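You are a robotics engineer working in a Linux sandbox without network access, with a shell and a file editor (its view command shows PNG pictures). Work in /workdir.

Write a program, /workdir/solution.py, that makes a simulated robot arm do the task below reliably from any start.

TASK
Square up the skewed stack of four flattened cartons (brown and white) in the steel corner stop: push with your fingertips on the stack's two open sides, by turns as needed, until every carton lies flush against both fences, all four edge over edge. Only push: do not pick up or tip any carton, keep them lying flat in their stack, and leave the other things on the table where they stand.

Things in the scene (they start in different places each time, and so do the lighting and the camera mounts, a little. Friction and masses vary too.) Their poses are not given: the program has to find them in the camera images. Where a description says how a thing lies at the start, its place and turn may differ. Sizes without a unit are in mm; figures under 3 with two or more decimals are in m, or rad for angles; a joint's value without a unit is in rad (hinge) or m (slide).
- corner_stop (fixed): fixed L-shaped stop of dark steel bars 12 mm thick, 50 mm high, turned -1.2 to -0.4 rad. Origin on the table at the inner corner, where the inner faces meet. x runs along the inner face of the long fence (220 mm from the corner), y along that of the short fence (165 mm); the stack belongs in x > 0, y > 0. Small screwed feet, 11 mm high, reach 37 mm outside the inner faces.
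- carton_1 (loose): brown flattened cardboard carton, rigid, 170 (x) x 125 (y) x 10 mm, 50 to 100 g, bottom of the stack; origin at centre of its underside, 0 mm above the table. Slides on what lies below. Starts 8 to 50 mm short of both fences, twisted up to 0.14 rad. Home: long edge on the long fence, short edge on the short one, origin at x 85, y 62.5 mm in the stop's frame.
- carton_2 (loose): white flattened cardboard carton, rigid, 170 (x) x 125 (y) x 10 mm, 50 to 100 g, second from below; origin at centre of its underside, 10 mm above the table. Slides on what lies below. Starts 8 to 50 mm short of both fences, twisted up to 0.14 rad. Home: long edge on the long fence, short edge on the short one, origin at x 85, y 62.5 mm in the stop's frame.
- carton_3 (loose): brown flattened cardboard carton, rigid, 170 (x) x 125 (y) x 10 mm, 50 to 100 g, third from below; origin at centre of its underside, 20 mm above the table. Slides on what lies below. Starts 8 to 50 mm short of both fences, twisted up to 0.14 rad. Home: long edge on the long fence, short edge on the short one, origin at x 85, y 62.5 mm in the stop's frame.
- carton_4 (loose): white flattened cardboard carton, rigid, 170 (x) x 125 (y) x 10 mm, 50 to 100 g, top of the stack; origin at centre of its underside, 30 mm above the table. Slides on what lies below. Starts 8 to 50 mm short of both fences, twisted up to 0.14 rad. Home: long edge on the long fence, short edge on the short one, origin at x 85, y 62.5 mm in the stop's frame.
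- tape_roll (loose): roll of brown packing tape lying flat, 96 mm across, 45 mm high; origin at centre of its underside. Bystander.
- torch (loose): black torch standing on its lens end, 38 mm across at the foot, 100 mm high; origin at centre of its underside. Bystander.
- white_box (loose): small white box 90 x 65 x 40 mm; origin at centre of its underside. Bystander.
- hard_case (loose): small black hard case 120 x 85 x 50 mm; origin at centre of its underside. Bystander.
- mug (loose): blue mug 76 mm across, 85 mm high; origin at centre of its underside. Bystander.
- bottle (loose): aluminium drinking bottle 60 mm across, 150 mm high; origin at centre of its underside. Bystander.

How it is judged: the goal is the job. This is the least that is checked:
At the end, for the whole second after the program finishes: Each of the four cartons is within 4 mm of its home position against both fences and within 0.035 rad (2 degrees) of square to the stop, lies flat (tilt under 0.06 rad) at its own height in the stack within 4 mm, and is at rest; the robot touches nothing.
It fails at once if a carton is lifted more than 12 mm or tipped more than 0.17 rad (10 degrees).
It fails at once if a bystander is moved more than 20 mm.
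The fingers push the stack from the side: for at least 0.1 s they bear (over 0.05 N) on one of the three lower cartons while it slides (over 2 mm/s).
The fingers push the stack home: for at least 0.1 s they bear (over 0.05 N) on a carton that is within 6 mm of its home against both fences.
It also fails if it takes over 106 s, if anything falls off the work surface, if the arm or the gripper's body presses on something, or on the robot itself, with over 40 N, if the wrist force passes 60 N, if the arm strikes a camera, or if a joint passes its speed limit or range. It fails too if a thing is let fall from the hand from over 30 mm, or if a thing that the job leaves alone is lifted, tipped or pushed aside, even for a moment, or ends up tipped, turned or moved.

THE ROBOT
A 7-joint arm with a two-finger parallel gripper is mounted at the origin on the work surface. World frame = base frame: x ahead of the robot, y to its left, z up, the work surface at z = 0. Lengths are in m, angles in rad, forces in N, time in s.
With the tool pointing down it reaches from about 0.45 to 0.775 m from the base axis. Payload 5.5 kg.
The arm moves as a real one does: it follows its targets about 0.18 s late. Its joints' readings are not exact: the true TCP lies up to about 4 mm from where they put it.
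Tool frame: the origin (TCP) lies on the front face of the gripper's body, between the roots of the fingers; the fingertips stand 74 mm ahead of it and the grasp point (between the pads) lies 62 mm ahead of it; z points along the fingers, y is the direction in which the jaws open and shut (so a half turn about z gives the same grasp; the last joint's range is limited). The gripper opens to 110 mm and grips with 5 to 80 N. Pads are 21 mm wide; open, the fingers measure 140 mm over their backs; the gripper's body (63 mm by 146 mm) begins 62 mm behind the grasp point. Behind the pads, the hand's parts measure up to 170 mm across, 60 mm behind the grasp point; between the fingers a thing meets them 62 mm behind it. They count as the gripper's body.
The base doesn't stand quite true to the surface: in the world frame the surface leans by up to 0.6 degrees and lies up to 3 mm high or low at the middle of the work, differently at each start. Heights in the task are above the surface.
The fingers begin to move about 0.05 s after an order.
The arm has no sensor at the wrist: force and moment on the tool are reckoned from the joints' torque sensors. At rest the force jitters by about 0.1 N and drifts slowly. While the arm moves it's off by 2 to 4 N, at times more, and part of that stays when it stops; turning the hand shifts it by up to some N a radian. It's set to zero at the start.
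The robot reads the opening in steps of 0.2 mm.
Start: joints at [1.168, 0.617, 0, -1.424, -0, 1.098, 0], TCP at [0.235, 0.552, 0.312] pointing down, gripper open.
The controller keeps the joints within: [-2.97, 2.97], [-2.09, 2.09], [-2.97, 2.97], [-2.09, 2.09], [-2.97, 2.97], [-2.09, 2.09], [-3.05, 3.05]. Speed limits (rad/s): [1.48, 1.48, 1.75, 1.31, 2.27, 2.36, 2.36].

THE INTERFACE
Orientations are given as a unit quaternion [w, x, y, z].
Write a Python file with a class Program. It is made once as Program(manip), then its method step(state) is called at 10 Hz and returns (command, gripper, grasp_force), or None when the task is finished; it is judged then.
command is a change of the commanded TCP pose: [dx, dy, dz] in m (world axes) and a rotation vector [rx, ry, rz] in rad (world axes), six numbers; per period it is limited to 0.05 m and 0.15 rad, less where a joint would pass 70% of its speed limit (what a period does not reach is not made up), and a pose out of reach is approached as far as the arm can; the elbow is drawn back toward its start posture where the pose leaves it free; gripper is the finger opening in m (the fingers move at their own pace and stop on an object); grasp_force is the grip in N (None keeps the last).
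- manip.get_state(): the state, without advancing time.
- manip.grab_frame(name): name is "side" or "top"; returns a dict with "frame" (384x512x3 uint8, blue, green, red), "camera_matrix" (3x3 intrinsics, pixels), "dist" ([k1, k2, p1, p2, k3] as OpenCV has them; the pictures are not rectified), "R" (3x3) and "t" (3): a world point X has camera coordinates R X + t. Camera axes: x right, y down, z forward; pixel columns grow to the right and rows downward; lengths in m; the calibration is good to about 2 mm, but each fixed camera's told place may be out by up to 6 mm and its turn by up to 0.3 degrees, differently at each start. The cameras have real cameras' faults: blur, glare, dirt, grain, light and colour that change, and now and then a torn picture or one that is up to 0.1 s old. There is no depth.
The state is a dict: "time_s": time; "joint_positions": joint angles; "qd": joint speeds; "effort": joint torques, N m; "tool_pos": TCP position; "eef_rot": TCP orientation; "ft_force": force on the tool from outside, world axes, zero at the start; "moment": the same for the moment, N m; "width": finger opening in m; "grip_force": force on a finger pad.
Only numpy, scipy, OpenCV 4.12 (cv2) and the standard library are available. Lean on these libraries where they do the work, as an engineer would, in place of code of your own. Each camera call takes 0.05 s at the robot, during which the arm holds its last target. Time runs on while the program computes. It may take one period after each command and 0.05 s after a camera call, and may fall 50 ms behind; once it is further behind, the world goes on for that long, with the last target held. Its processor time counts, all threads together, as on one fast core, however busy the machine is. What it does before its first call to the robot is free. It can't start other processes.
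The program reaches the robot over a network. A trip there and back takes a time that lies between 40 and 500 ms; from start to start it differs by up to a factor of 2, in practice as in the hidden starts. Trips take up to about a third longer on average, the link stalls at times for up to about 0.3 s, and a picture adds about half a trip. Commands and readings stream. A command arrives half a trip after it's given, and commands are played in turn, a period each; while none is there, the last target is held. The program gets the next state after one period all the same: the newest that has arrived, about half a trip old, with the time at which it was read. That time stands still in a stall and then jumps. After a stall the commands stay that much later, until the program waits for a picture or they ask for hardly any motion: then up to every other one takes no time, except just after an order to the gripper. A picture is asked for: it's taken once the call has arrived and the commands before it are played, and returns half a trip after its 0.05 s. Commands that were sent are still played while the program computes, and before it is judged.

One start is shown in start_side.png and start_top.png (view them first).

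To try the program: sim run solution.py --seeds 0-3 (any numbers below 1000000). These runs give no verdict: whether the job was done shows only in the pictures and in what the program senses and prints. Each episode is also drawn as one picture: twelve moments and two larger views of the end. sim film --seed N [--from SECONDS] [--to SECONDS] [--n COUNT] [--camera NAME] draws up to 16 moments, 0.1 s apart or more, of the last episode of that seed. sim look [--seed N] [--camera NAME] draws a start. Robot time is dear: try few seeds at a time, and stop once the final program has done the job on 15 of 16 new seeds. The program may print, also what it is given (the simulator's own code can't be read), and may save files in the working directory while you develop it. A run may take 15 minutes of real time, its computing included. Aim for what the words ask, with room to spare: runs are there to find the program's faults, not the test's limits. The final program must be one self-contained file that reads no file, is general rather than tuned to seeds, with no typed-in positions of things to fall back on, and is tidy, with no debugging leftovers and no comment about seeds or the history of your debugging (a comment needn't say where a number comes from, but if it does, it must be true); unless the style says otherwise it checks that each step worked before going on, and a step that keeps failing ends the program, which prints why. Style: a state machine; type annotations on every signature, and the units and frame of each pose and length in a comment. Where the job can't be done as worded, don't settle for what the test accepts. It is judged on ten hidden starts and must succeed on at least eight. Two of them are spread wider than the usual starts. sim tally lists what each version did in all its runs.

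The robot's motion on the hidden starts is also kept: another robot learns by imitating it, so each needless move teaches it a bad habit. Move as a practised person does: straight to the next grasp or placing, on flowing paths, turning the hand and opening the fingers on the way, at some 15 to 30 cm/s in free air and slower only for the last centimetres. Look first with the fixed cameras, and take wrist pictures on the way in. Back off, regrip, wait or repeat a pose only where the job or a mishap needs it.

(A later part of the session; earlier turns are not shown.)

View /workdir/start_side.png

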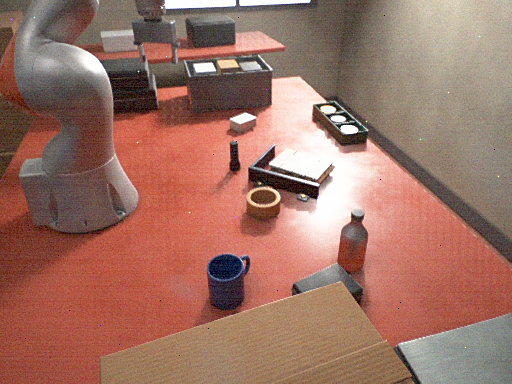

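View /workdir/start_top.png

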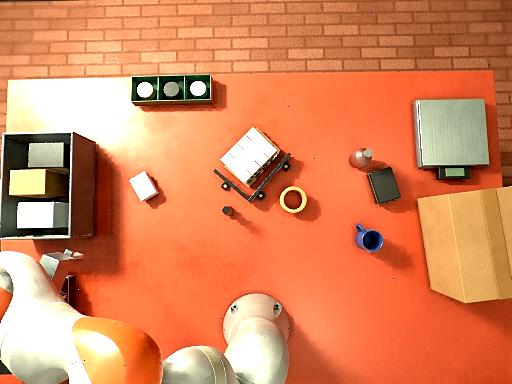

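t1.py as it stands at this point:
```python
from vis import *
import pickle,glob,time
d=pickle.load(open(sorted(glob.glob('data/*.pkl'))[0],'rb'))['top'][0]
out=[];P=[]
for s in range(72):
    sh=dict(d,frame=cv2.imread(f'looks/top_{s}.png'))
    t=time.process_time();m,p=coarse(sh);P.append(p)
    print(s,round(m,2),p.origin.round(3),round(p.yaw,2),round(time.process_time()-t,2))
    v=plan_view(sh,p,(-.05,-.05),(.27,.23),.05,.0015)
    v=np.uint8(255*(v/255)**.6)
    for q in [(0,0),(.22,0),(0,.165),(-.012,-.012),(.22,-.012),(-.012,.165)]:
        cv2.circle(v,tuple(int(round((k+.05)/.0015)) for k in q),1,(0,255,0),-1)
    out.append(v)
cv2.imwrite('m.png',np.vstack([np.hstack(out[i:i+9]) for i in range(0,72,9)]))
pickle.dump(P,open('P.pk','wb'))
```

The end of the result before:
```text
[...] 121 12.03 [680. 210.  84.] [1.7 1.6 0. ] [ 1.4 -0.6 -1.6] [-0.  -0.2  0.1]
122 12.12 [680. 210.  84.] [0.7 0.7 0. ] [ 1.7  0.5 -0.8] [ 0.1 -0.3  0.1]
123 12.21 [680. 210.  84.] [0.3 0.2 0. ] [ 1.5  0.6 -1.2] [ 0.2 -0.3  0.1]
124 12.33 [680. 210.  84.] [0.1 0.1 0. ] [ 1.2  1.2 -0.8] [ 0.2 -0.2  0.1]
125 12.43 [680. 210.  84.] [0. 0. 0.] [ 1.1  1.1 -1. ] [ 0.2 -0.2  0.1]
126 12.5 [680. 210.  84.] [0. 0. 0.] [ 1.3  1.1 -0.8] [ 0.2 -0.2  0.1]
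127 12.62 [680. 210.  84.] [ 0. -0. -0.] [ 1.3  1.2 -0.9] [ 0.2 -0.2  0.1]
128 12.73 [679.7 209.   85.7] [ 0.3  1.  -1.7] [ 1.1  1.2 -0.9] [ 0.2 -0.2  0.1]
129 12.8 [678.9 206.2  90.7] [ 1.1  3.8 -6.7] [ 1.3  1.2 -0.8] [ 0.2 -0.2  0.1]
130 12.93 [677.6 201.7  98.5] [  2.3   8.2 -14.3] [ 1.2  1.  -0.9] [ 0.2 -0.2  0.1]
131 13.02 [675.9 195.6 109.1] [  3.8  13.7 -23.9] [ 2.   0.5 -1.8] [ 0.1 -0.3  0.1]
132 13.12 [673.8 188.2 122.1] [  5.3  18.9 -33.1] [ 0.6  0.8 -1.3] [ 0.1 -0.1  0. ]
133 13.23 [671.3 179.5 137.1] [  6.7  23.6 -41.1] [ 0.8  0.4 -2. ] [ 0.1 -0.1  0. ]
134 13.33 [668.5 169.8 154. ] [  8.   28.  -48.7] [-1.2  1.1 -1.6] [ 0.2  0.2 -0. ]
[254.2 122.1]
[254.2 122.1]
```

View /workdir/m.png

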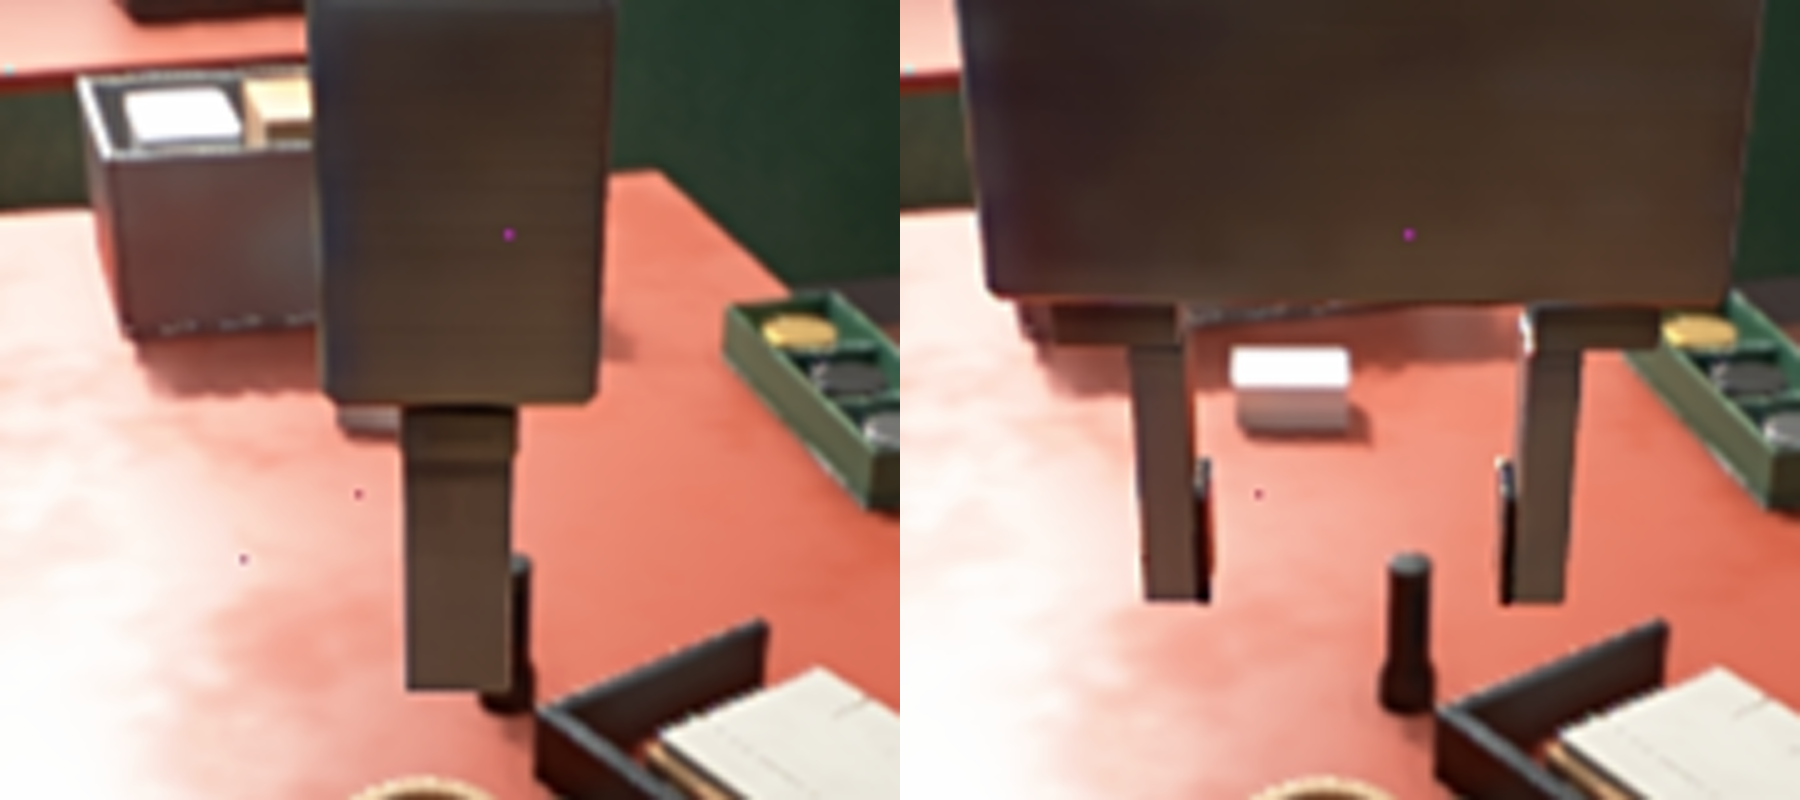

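```bash
cd /workdir; for s in $(seq 72 143); do p=$(sim look --seed $s --camera top | awk '{print $2}'); mv $p looks/top_$s.png; done
cat > vis.py <<'E'
import cv2, numpy as np
from scipy import ndimage, optimize
from dataclasses import dataclass
CARTON=np.array([.170,.125]); FENCE=np.array([.220,.165]); BAR=.012; FENCE_H=.05; STACK_H=.04
SCREWS=np.array([(.034,-.024),(.179,-.024),(-.024,.100)]); SCREW_H=.010
def rot2(a): return np.array([[np.cos(a),-np.sin(a)],[np.sin(a),np.cos(a)]])
@dataclass
class Pose2:
    origin: np.ndarray
    yaw: float
    def to_world(s,p): return s.origin+np.asarray(p)@rot2(s.yaw).T
    def to_local(s,p): return (np.asarray(p)-s.origin)@rot2(s.yaw)
def plan_view(shot, frame, low, high, z, cell):
    plane=np.zeros((3,3)); plane[:2,:2]=rot2(frame.yaw)*cell; plane[:,2]=[*frame.to_world(low),z]
    H=shot['R']@plane; H[:,2]+=shot['t']
    size=tuple(int(n) for n in np.round((np.array(high)-low)/cell)+1)
    mx,my=cv2.initUndistortRectifyMap(shot['camera_matrix'],shot['dist'],np.linalg.inv(H),np.eye(3),size,cv2.CV_32FC1)
    return cv2.remap(shot['frame'].astype(np.float32),mx,my,cv2.INTER_LINEAR,borderMode=cv2.BORDER_REPLICATE)
def steelness(v):
    b,g,r=cv2.split(v)
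    red=(r-(g+b)/2)/(r+8)
    grey=np.clip(1-red/max(np.median(red),.05),0,1)
    dark=np.clip((1-r/np.median(r))/0.35,0,1)
    return grey*dark-0.5*np.log(r+10)
def screwness(v,cell):
    l=np.log(v[...,1]+v[...,2]+20)
    return cv2.GaussianBlur(l,(0,0),.003/cell)-cv2.GaussianBlur(l,(0,0),.006/cell)
def box(img, low, high, cell):
    lo=np.round(np.array(low)/cell).astype(int); hi=np.round(np.array(high)/cell).astype(int)
    m=cv2.blur(img,tuple(int(k) for k in hi-lo+1),anchor=(0,0),borderType=cv2.BORDER_REPLICATE)
    return cv2.warpAffine(m,np.float32([[1,0,-lo[0]],[0,1,-lo[1]]]),m.shape[::-1],flags=cv2.INTER_NEAREST,borderMode=cv2.BORDER_REPLICATE)
def coarse(shot):
    cell=.004; half=.46; area=Pose2(np.array([.6,0.]),0)
    v=plan_view(shot,area,(-half,-half),(half,half),FENCE_H,cell)
    b,g,r=cv2.split(v)
    red=(r-(g+b)/2)/(r+8); red/=np.median(red)
    pale=np.clip(1-red,0,1)
    sc=cv2.dilate(screwness(plan_view(shot,area,(-half,-half),(half,half),SCREW_H,cell),cell),np.ones((3,3)))
    feat=np.dstack([steelness(v),pale,np.clip(sc,0,.2)])
    n=len(v); best=(-9,)
    for yaw in np.arange(-1.6,0.01,.04):
        M=cv2.getRotationMatrix2D(((n-1)/2,)*2,np.degrees(yaw),1)
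        s,p,k=cv2.split(cv2.warpAffine(feat,M,(n,n),borderMode=cv2.BORDER_REPLICATE))
        rid=[]
        for ax in (0,1):
            o=lambda a,c:(a,c) if ax==0 else (c,a)
            f=lambda a,c:box(s,o(0,a),o(FENCE[ax],c),cell)
            rid.append(np.maximum(f(-.008,-.004)-0.5*f(-.028,-.02)-0.5*f(.004,.012),0))
        feet=sum(box(k,q,q,cell) for q in SCREWS)
        sc=np.sqrt(rid[0]*rid[1])*box(p,(.05,.05),(.17,.125),cell)*(feet+.1)
        _,m,_,at=cv2.minMaxLoc(sc)
        if m>best[0]: best=(m,Pose2(Pose2(area.origin,yaw).to_world(np.array(at)*cell-half),yaw))
    return best
def fine(shot,p):
    c=.001; low=np.array((-.06,-.06))
    dog=screwness(plan_view(shot,p,low,(.22,.14),SCREW_H,c),c)
    def resp(x):
        pts=(Pose2(x[:2]*1e-3,x[2]*.01).to_world(SCREWS)-low)/c
        return ndimage.map_coordinates(dog,pts.T[::-1],order=1)
    r=optimize.brute(lambda x:-resp(x).sum(),[(-6,6),(-6,6),(-5,5)],Ns=7,finish=optimize.fmin)
    return Pose2(p.to_world(r[:2]*1e-3),p.yaw+r[2]*.01),resp(r),r
E
cat > t1.py <<'E'
from vis import *
import pickle,glob,time
np.set_printoptions(precision=2,suppress=True)
d=pickle.load(open(sorted(glob.glob('data/*.pkl'))[0],'rb'))['top'][0]
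out=[];P=[];occ=[]
for s in range(144):
    sh=dict(d,frame=cv2.imread(f'looks/top_{s}.png'))
    t=time.process_time();m,p=coarse(sh);p,rs,r=fine(sh,p);P.append(p)
    print(s,round(m,2),p.origin.round(3),round(p.yaw,2),rs,r,round(time.process_time()-t,2))
    v=plan_view(sh,p,(-.05,-.05),(.27,.23),.05,.0025)
    v=np.uint8(255*(v/255)**.6)
    for q in [(0,0),(.22,0),(0,.165),(-.012,-.012),(.22,-.012),(-.012,.165)]:
        cv2.circle(v,tuple(int(round((k+.05)/.0025)) for k in q),1,(0,255,0),-1)
    out.append(v)
    v=cv2.GaussianBlur(plan_view(sh,p,(-.2,-.2),(.5,.45),.04,.001),(0,0),2); q=v[...,1]/(v[...,2]+5)
    if np.median(q)<.45: occ.append(q>.68)
cv2.imwrite('m.png',np.vstack([np.hstack(out[i:i+12]) for i in range(0,144,12)]))
o=np.uint8(255*np.mean(occ,0)**.25);o=np.dstack([o]*3)
for k in range(0,700,50): o[k%650,:,2]=200;o[:,k,2]=200
cv2.imwrite('m2.png',o)
pickle.dump(P,open('P.pk','wb'))
E
python3 t1.py
```

View /workdir/m.png

View /workdir/m2.png

```text
0 0.65 [ 0.52 -0.11] -1.2 [0.77 0.63 0.69] [ 0.02  1.03 -0.09] 0.24
1 0.51 [0.51 0.1 ] -0.44 [0.55 0.54 0.47] [0.56 2.54 0.26] 0.15
2 0.52 [0.51 0.08] -1.16 [0.83 0.81 0.81] [-2.  2.  0.] 0.28
3 0.54 [ 0.5  -0.09] -0.78 [0.77 0.72 0.88] [3.43 1.16 2.43] 0.28
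4 0.33 [0.54 0.02] -1.16 [0.83 0.7  0.59] [-3.  4. -0.] 0.16
5 0.66 [0.53 0.05] -0.98 [0.75 0.78 0.54] [ 0.    3.59 -1.76] 0.25
6 0.41 [0.46 0.08] -0.93 [0.79 0.71 0.66] [-0.83  2.65 -0.92] 0.27
7 0.37 [0.56 0.02] -1.2 [0.84 0.8  0.7 ] [-0.03  0.74  0.14] 0.27
8 0.29 [0.44 0.17] -0.62 [0.84 0.72 0.7 ] [1.45 0.   2.45] 0.26
9 0.44 [ 0.51 -0.07] -0.57 [0.63 0.65 0.54] [-1.68  1.38 -1.33] 0.25
10 0.44 [0.59 0.06] -1.12 [0.82 0.74 0.68] [-3.  6. -0.] 0.25
11 0.25 [0.54 0.07] -1.16 [0.18 0.2  0.11] [-2. -1.  0.] 0.26
12 0.35 [0.41 0.18] -1.08 [0.92 0.85 0.56] [0. 2. 0.] 0.25
13 0.36 [0.48 0.  ] -1.0 [0.69 0.61 0.64] [-3.    3.02 -0.  ] 0.26
14 0.67 [ 0.44 -0.09] -0.55 [0.74 0.71 0.64] [ 2.73 -0.    1.12] 0.25
15 0.35 [0.46 0.03] -1.2 [0.85 0.87 0.77] [-3.  3. -0.] 0.26
16 0.35 [0.42 0.07] -0.92 [0.81 0.85 0.68] [1. 2. 0.] 0.22
17 0.59 [0.45 0.04] -0.94 [0.94 0.84 0.76] [-0.03 -0.69  2.02] 0.22
18 0.41 [0.5  0.01] -1.18 [0.74 0.74 0.38] [-2.6   2.54 -1.59] 0.23
19 0.4 [0.46 0.09] -1.17 [0.62 0.71 0.76] [-4.92  4.78 -0.92] 0.23
20 0.59 [ 0.52 -0.04] -0.8 [0.64 0.66 0.55] [0. 2. 0.] 0.21
21 0.31 [0.54 0.12] -1.13 [0.83 0.83 0.63] [-4.47  5.66 -1.47] 0.22
22 0.51 [0.53 0.07] -0.68 [0.66 0.53 0.52] [ 2.  3. -0.] 0.22
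23 0.29 [0.43 0.17] -1.14 [0.63 0.54 0.31] [-2.38  0.    1.62] 0.23
24 0.34 [ 0.45 -0.06] -0.84 [0.83 0.76 0.82] [-3.07  6.72 -3.76] 0.15
25 0.46 [ 0.52 -0.06] -0.9 [0.76 0.73 0.77] [-2.6   3.71 -1.59] 0.16
26 0.63 [0.45 0.08] -0.67 [0.8  0.75 0.51] [0.   2.25 1.  ] 0.17
27 0.32 [0.49 0.09] -0.98 [0.73 0.85 0.54] [1.51 1.29 2.07] 0.2
28 0.39 [0.46 0.08] -1.2 [0.89 0.79 0.56] [-2.  4.  0.] 0.17
29 0.3 [0.5  0.13] -0.98 [0.7  0.64 0.36] [1.67 0.   1.67] 0.15
30 0.61 [0.5  0.01] -0.71 [0.67 0.75 0.54] [2.68 2.53 1.38] 0.13
31 0.32 [0.42 0.01] -0.86 [0.6  0.59 0.74] [-3.38  5.46 -2.37] 0.15
32 0.42 [0.54 0.07] -0.8 [0.55 0.51 0.44] [1. 5. 0.] 0.16
33 0.4 [0.5  0.02] -1.04 [0.61 0.7  0.54] [-0.89  2.03  0.11] 0.19
34 0.26 [0.4  0.02] -0.72 [0.7  0.69 0.73] [0. 0. 0.] 0.12
35 0.51 [ 0.41 -0.07] -0.44 [0.79 0.61 0.63] [0. 2. 0.] 0.14
36 0.46 [ 0.5  -0.01] -0.91 [0.66 0.55 0.52] [0.98 2.24 0.98] 0.14
37 0.4 [0.52 0.11] -0.64 [0.65 0.64 0.46] [2. 0. 0.] 0.14
38 0.6 [ 0.46 -0.08] -0.72 [0.83 0.68 0.67] [3. 2. 0.] 0.14
39 0.31 [0.5  0.04] -0.96 [0.18 0.68 0.21] [-3.  4. -0.] 0.14
40 0.48 [0.54 0.11] -1.16 [0.75 0.71 0.63] [0. 2. 0.] 0.19
41 0.49 [ 0.52 -0.04] -0.56 [0.57 0.48 0.38] [ 2.  3. -0.] 0.19
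42 0.43 [0.51 0.1 ] -0.69 [0.65 0.6  0.36] [ 2.2   5.27 -0.8 ] 0.12
43 0.46 [0.46 0.03] -0.56 [0.71 0.58 0.56] [2. 4. 0.] 0.22
44 0.64 [0.44 0.11] -0.41 [0.68 0.73 0.55] [-3.67  3.47 -1.38] 0.23
45 0.18 [0.46 0.03] -0.57 [0.46 0.46 0.27] [ 2.31  3.23 -0.69] 0.24
46 0.47 [ 0.51 -0.01] -0.71 [0.79 0.75 0.74] [0.98 2.24 0.98] 0.24
47 0.6 [0.45 0.12] -1.11 [0.81 0.7  0.64] [ 0.   -1.47  1.38] 0.22
48 0.27 [0.46 0.15] -0.68 [0.65 0.62 0.25] [-0.9   4.13 -0.39] 0.22
49 0.38 [0.46 0.1 ] -0.7 [0.76 0.79 0.63] [-0.   -3.51  1.96] 0.22
50 0.49 [0.42 0.07] -0.44 [0.79 0.7  0.59] [ 3.  3. -0.] 0.27
51 0.24 [0.46 0.11] -1.05 [0.73 0.84 0.49] [ 0.   -1.95  2.76] 0.15
52 0.37 [0.42 0.  ] -1.2 [0.6  0.83 0.78] [-3.  4. -0.] 0.15
53 0.39 [0.38 0.2 ] -0.45 [0.77 0.77 0.35] [-0.86  2.53 -0.58] 0.14
54 0.35 [ 0.53 -0.09] -0.74 [0.5  0.49 0.43] [-0.    6.44 -2.48] 0.15
55 0.37 [0.57 0.03] -1.04 [0.79 0.72 0.88] [-4.  8. -0.] 0.19
56 0.47 [0.45 0.04] -0.61 [0.75 0.81 0.53] [-0.    2.79 -1.  ] 0.18
57 0.37 [0.5  0.03] -0.93 [0.74 0.78 0.61] [-3.48  3.66 -1.48] 0.17
58 0.44 [0.5  0.15] -1.06 [0.66 0.78 0.34] [-0.44 -0.3   1.84] 0.22
59 0.35 [ 0.49 -0.  ] -0.94 [0.65 0.67 0.59] [ 1.38 -0.4   2.39] 0.17
60 0.47 [ 0.5  -0.02] -0.44 [0.68 0.7  0.46] [-0.  3. -0.] 0.18
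61 0.69 [ 0.48 -0.01] -0.66 [0.69 0.64 0.59] [ 0.    4.54 -1.98] 0.2
62 0.41 [0.53 0.03] -0.97 [0.73 0.85 0.69] [0.   0.   2.79] 0.17
63 0.58 [0.5  0.01] -0.8 [0.64 0.53 0.5 ] [ 1.  2. -0.] 0.16
64 0.41 [0.51 0.08] -0.93 [0.59 0.19 0.32] [-1.65  3.56 -1.43] 0.2
65 0.7 [0.4  0.14] -1.06 [0.82 0.64 0.47] [-2.49  2.54 -1.98] 0.16
66 0.6 [0.52 0.02] -0.72 [0.84 0.86 0.5 ] [2. 2. 0.] 0.15
67 0.41 [ 0.49 -0.1 ] -0.99 [0.83 0.71 0.66] [-0.18 -0.32  0.74] 0.16
68 0.28 [0.53 0.02] -0.68 [0.48 0.2  0.76] [1. 0. 0.] 0.16
69 0.42 [0.46 0.03] -0.64 [0.65 0.58 0.71] [ 5. -0. -0.] 0.17
70 0.41 [0.54 0.04] -0.45 [0.63 0.56 0.32] [-1.76  2.77 -0.99] 0.16
71 0.49 [ 0.52 -0.07] -0.71 [0.87 0.79 0.62] [3.66 1.36 1.47] 0.16
72 0.58 [ 0.48 -0.17] -1.15 [0.42 0.35 0.41] [ 3.47 -0.64  1.47] 0.2
73 0.35 [ 0.47 -0.12] -0.44 [0.59 0.59 0.6 ] [-0.75  0.06  0.25] 0.15
74 0.34 [0.44 0.14] -0.69 [0.74 0.67 0.46] [-2.78  5.57 -0.88] 0.16
75 0.45 [0.46 0.02] -0.64 [0.75 0.75 0.61] [-0.94  1.94 -0.25] 0.13
76 0.5 [0.55 0.09] -0.64 [0.42 0.39 0.29] [ 4.51  1.88 -0.49] 0.16
77 0.45 [0.5  0.01] -0.97 [0.64 0.6  0.39] [ 3.41 -0.95  2.76] 0.14
78 0.53 [0.5  0.04] -0.54 [0.48 0.52 0.26] [3.62 0.   1.67] 0.14
79 0.47 [ 0.43 -0.14] -1.2 [0.8  0.67 0.66] [-0.98  1.2  -0.1 ] 0.13
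80 0.34 [ 0.46 -0.14] -0.76 [0.77 0.68 0.67] [-0.52  0.89 -0.47] 0.12
81 0.55 [ 0.49 -0.06] -0.71 [0.75 0.69 0.57] [ 0.    3.93 -2.76] 0.13
82 0.42 [0.47 0.14] -0.46 [0.6  0.6  0.44] [ 2.4   4.62 -1.63] 0.13
83 0.46 [ 0.44 -0.  ] -0.95 [0.43 0.6  0.29] [ 1.81 -0.23  0.69] 0.12
84 0.47 [0.5  0.06] -0.52 [0.78 0.81 0.61] [2. 2. 0.] 0.13
85 0.64 [0.41 0.14] -0.82 [0.8  0.8  0.82] [ 0.   -2.39  2.42] 0.19
86 0.38 [ 0.43 -0.13] -0.92 [0.69 0.67 0.57] [1. 4. 0.] 0.21
87 0.42 [0.45 0.03] -0.83 [0.44 0.67 0.5 ] [1.64 0.34 1.37] 0.19
88 0.33 [0.42 0.17] -0.67 [0.66 0.75 0.51] [0.   2.24 0.98] 0.16
89 0.48 [0.49 0.15] -1.22 [0.49 0.37 0.33] [-3.41  4.3  -2.41] 0.17
90 0.44 [0.47 0.05] -0.86 [0.47 0.5  0.41] [1.6  0.   1.67] 0.16
91 0.43 [ 0.45 -0.02] -0.98 [0.8  0.63 0.44] [ 3.46 -0.43  2.47] 0.17
92 0.39 [ 0.48 -0.05] -0.93 [0.72 0.73 0.47] [1.35 0.   2.79] 0.15
93 0.37 [ 0.48 -0.03] -0.89 [0.76 0.69 0.65] [-0.78  1.79 -0.88] 0.15
94 0.17 [0.51 0.1 ] -1.21 [0.59 0.64 0.38] [-2.67  5.47 -1.38] 0.14
95 0.41 [ 0.52 -0.01] -0.94 [0.7  0.7  0.51] [ 4.6  -0.    1.67] 0.15
96 0.46 [ 0.48 -0.05] -0.84 [0.74 0.65 0.46] [0. 3. 0.] 0.14
97 0.51 [0.51 0.05] -0.42 [0.46 0.36 0.41] [3.6  0.   1.67] 0.18
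98 0.31 [0.48 0.07] -1.01 [0.65 0.6  0.47] [ 0.3   2.46 -1.2 ] 0.19
99 0.82 [0.49 0.11] -0.46 [0.93 0.92 0.71] [1.51 1.29 2.07] 0.17
100 0.33 [0.46 0.07] -1.16 [0.69 0.74 0.68] [0. 1. 0.] 0.17
101 0.46 [ 0.58 -0.03] -0.76 [0.7  0.62 0.55] [3. 3. 0.] 0.15
102 0.53 [0.52 0.04] -0.96 [0.51 0.58 0.34] [-3.  1.  0.] 0.15
103 0.18 [ 0.51 -0.02] -0.51 [0.59 0.59 0.38] [ 3.81 -0.4   0.81] 0.18
104 0.29 [0.52 0.19] -1.13 [0.76 0.61 0.45] [0.   1.81 3.45] 0.17
105 0.49 [ 0.51 -0.02] -0.82 [0.5  0.59 0.32] [1.62 0.   1.67] 0.16
106 0.32 [ 0.49 -0.11] -0.82 [0.76 0.63 0.76] [ 1.43  3.59 -1.76] 0.18
107 0.31 [0.53 0.03] -0.62 [0.63 0.71 0.75] [-0.    4.7  -2.07] 0.2
108 0.4 [ 0.41 -0.06] -0.96 [0.72 0.6  0.61] [0. 4. 0.] 0.23
109 0.4 [0.52 0.15] -0.97 [0.69 0.68 0.29] [-0.64  5.49 -1.44] 0.23
110 0.33 [0.54 0.08] -0.81 [0.58 0.55 0.4 ] [ 0.    4.65 -1.48] 0.21
111 0.26 [ 0.47 -0.03] -0.68 [0.75 0.77 0.73] [-2.  1.  0.] 0.2
112 0.33 [0.46 0.05] -1.22 [0.7  0.72 0.55] [-1.57 -2.36  2.43] 0.16
113 0.41 [ 0.48 -0.14] -0.73 [0.8  0.76 0.72] [ 1.18  0.31 -0.73] 0.16
114 0.27 [0.45 0.07] -0.68 [0.68 0.4  0.59] [0.89 2.12 0.48] 0.19
115 0.33 [0.54 0.16] -0.54 [0.51 0.48 0.43] [-0.    5.7  -2.07] 0.18
116 0.3 [0.48 0.05] -0.42 [0.23 0.16 0.11] [ 3.93  3.7  -2.07] 0.17
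117 0.47 [ 0.54 -0.12] -0.93 [0.78 0.76 0.81] [ 1.2   3.27 -0.8 ] 0.18
118 0.36 [ 0.57 -0.04] -1.02 [0.38 0.3  0.31] [ 2.44 -1.38  2.45] 0.17
119 0.42 [0.43 0.01] -1.1 [0.57 0.54 0.48] [ 2.62 -0.    1.62] 0.15
120 0.46 [ 0.43 -0.09] -0.68 [0.53 0.69 0.64] [-1.  3. -0.] 0.14
121 0.36 [ 0.49 -0.12] -0.74 [0.7  0.64 0.78] [-2.07  2.54 -2.02] 0.13
122 0.34 [ 0.53 -0.04] -1.03 [0.77 0.74 0.52] [0.   2.36 1.47] 0.14
123 0.31 [ 0.5  -0.02] -1.08 [0.12 0.38 0.62] [0. 1. 0.] 0.13
124 0.37 [0.51 0.14] -0.61 [0.66 0.58 0.31] [ 0.    4.77 -0.99] 0.15
125 0.22 [0.57 0.13] -1.04 [0.39 0.24 0.36] [0. 3. 0.] 0.15
126 0.51 [ 0.47 -0.01] -0.42 [0.58 0.52 0.52] [1.62 0.   1.67] 0.15
127 0.27 [ 0.4  -0.12] -0.51 [0.48 0.49 0.55] [ 0.    3.33 -2.99] 0.13
128 0.57 [0.5  0.09] -0.88 [0.81 0.71 0.47] [-1.  2. -0.] 0.13
129 0.58 [ 0.47 -0.01] -0.48 [0.76 0.64 0.73] [ 1.  2. -0.] 0.12
130 0.5 [ 0.42 -0.12] -0.91 [0.65 0.67 0.45] [0.   0.   1.12] 0.12
131 0.49 [ 0.45 -0.02] -1.11 [0.71 0.84 0.66] [1.69 0.53 1.38] 0.13
132 0.39 [ 0.4  -0.01] -0.49 [0.74 0.76 0.47] [-1.86  0.87 -0.57] 0.13
133 0.32 [0.53 0.08] -0.75 [0.65 0.72 0.62] [-2.33 -1.64  1.47] 0.12
134 0.53 [0.53 0.14] -0.58 [0.62 0.56 0.63] [-2.35  3.44 -2.48] 0.12
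135 0.39 [0.51 0.12] -0.42 [0.82 0.76 0.74] [-0.    4.57 -2.  ] 0.14
136 0.5 [ 0.44 -0.03] -0.92 [0.38 0.59 0.62] [1. 5. 0.] 0.14
137 0.43 [0.44 0.05] -0.7 [0.8  0.71 0.65] [-0.    2.67 -2.  ] 0.13
138 0.53 [0.5  0.18] -0.44 [0.72 0.71 0.51] [0. 1. 0.] 0.16
139 0.35 [ 0.42 -0.04] -1.18 [0.78 0.54 0.65] [-0.4  0.4  1.6] 0.15
140 0.39 [ 0.5  -0.02] -1.04 [0.68 0.73 0.49] [1. 4. 0.] 0.16
141 0.44 [0.47 0.1 ] -1.08 [0.56 0.62 0.39] [2. 2. 0.] 0.16
142 0.4 [ 0.45 -0.11] -0.44 [0.41 0.39 0.16] [ 1. -5. -0.] 0.14
143 0.48 [0.51 0.2 ] -0.68 [0.69 0.69 0.67] [ 1.  2. -0.] 0.14
```

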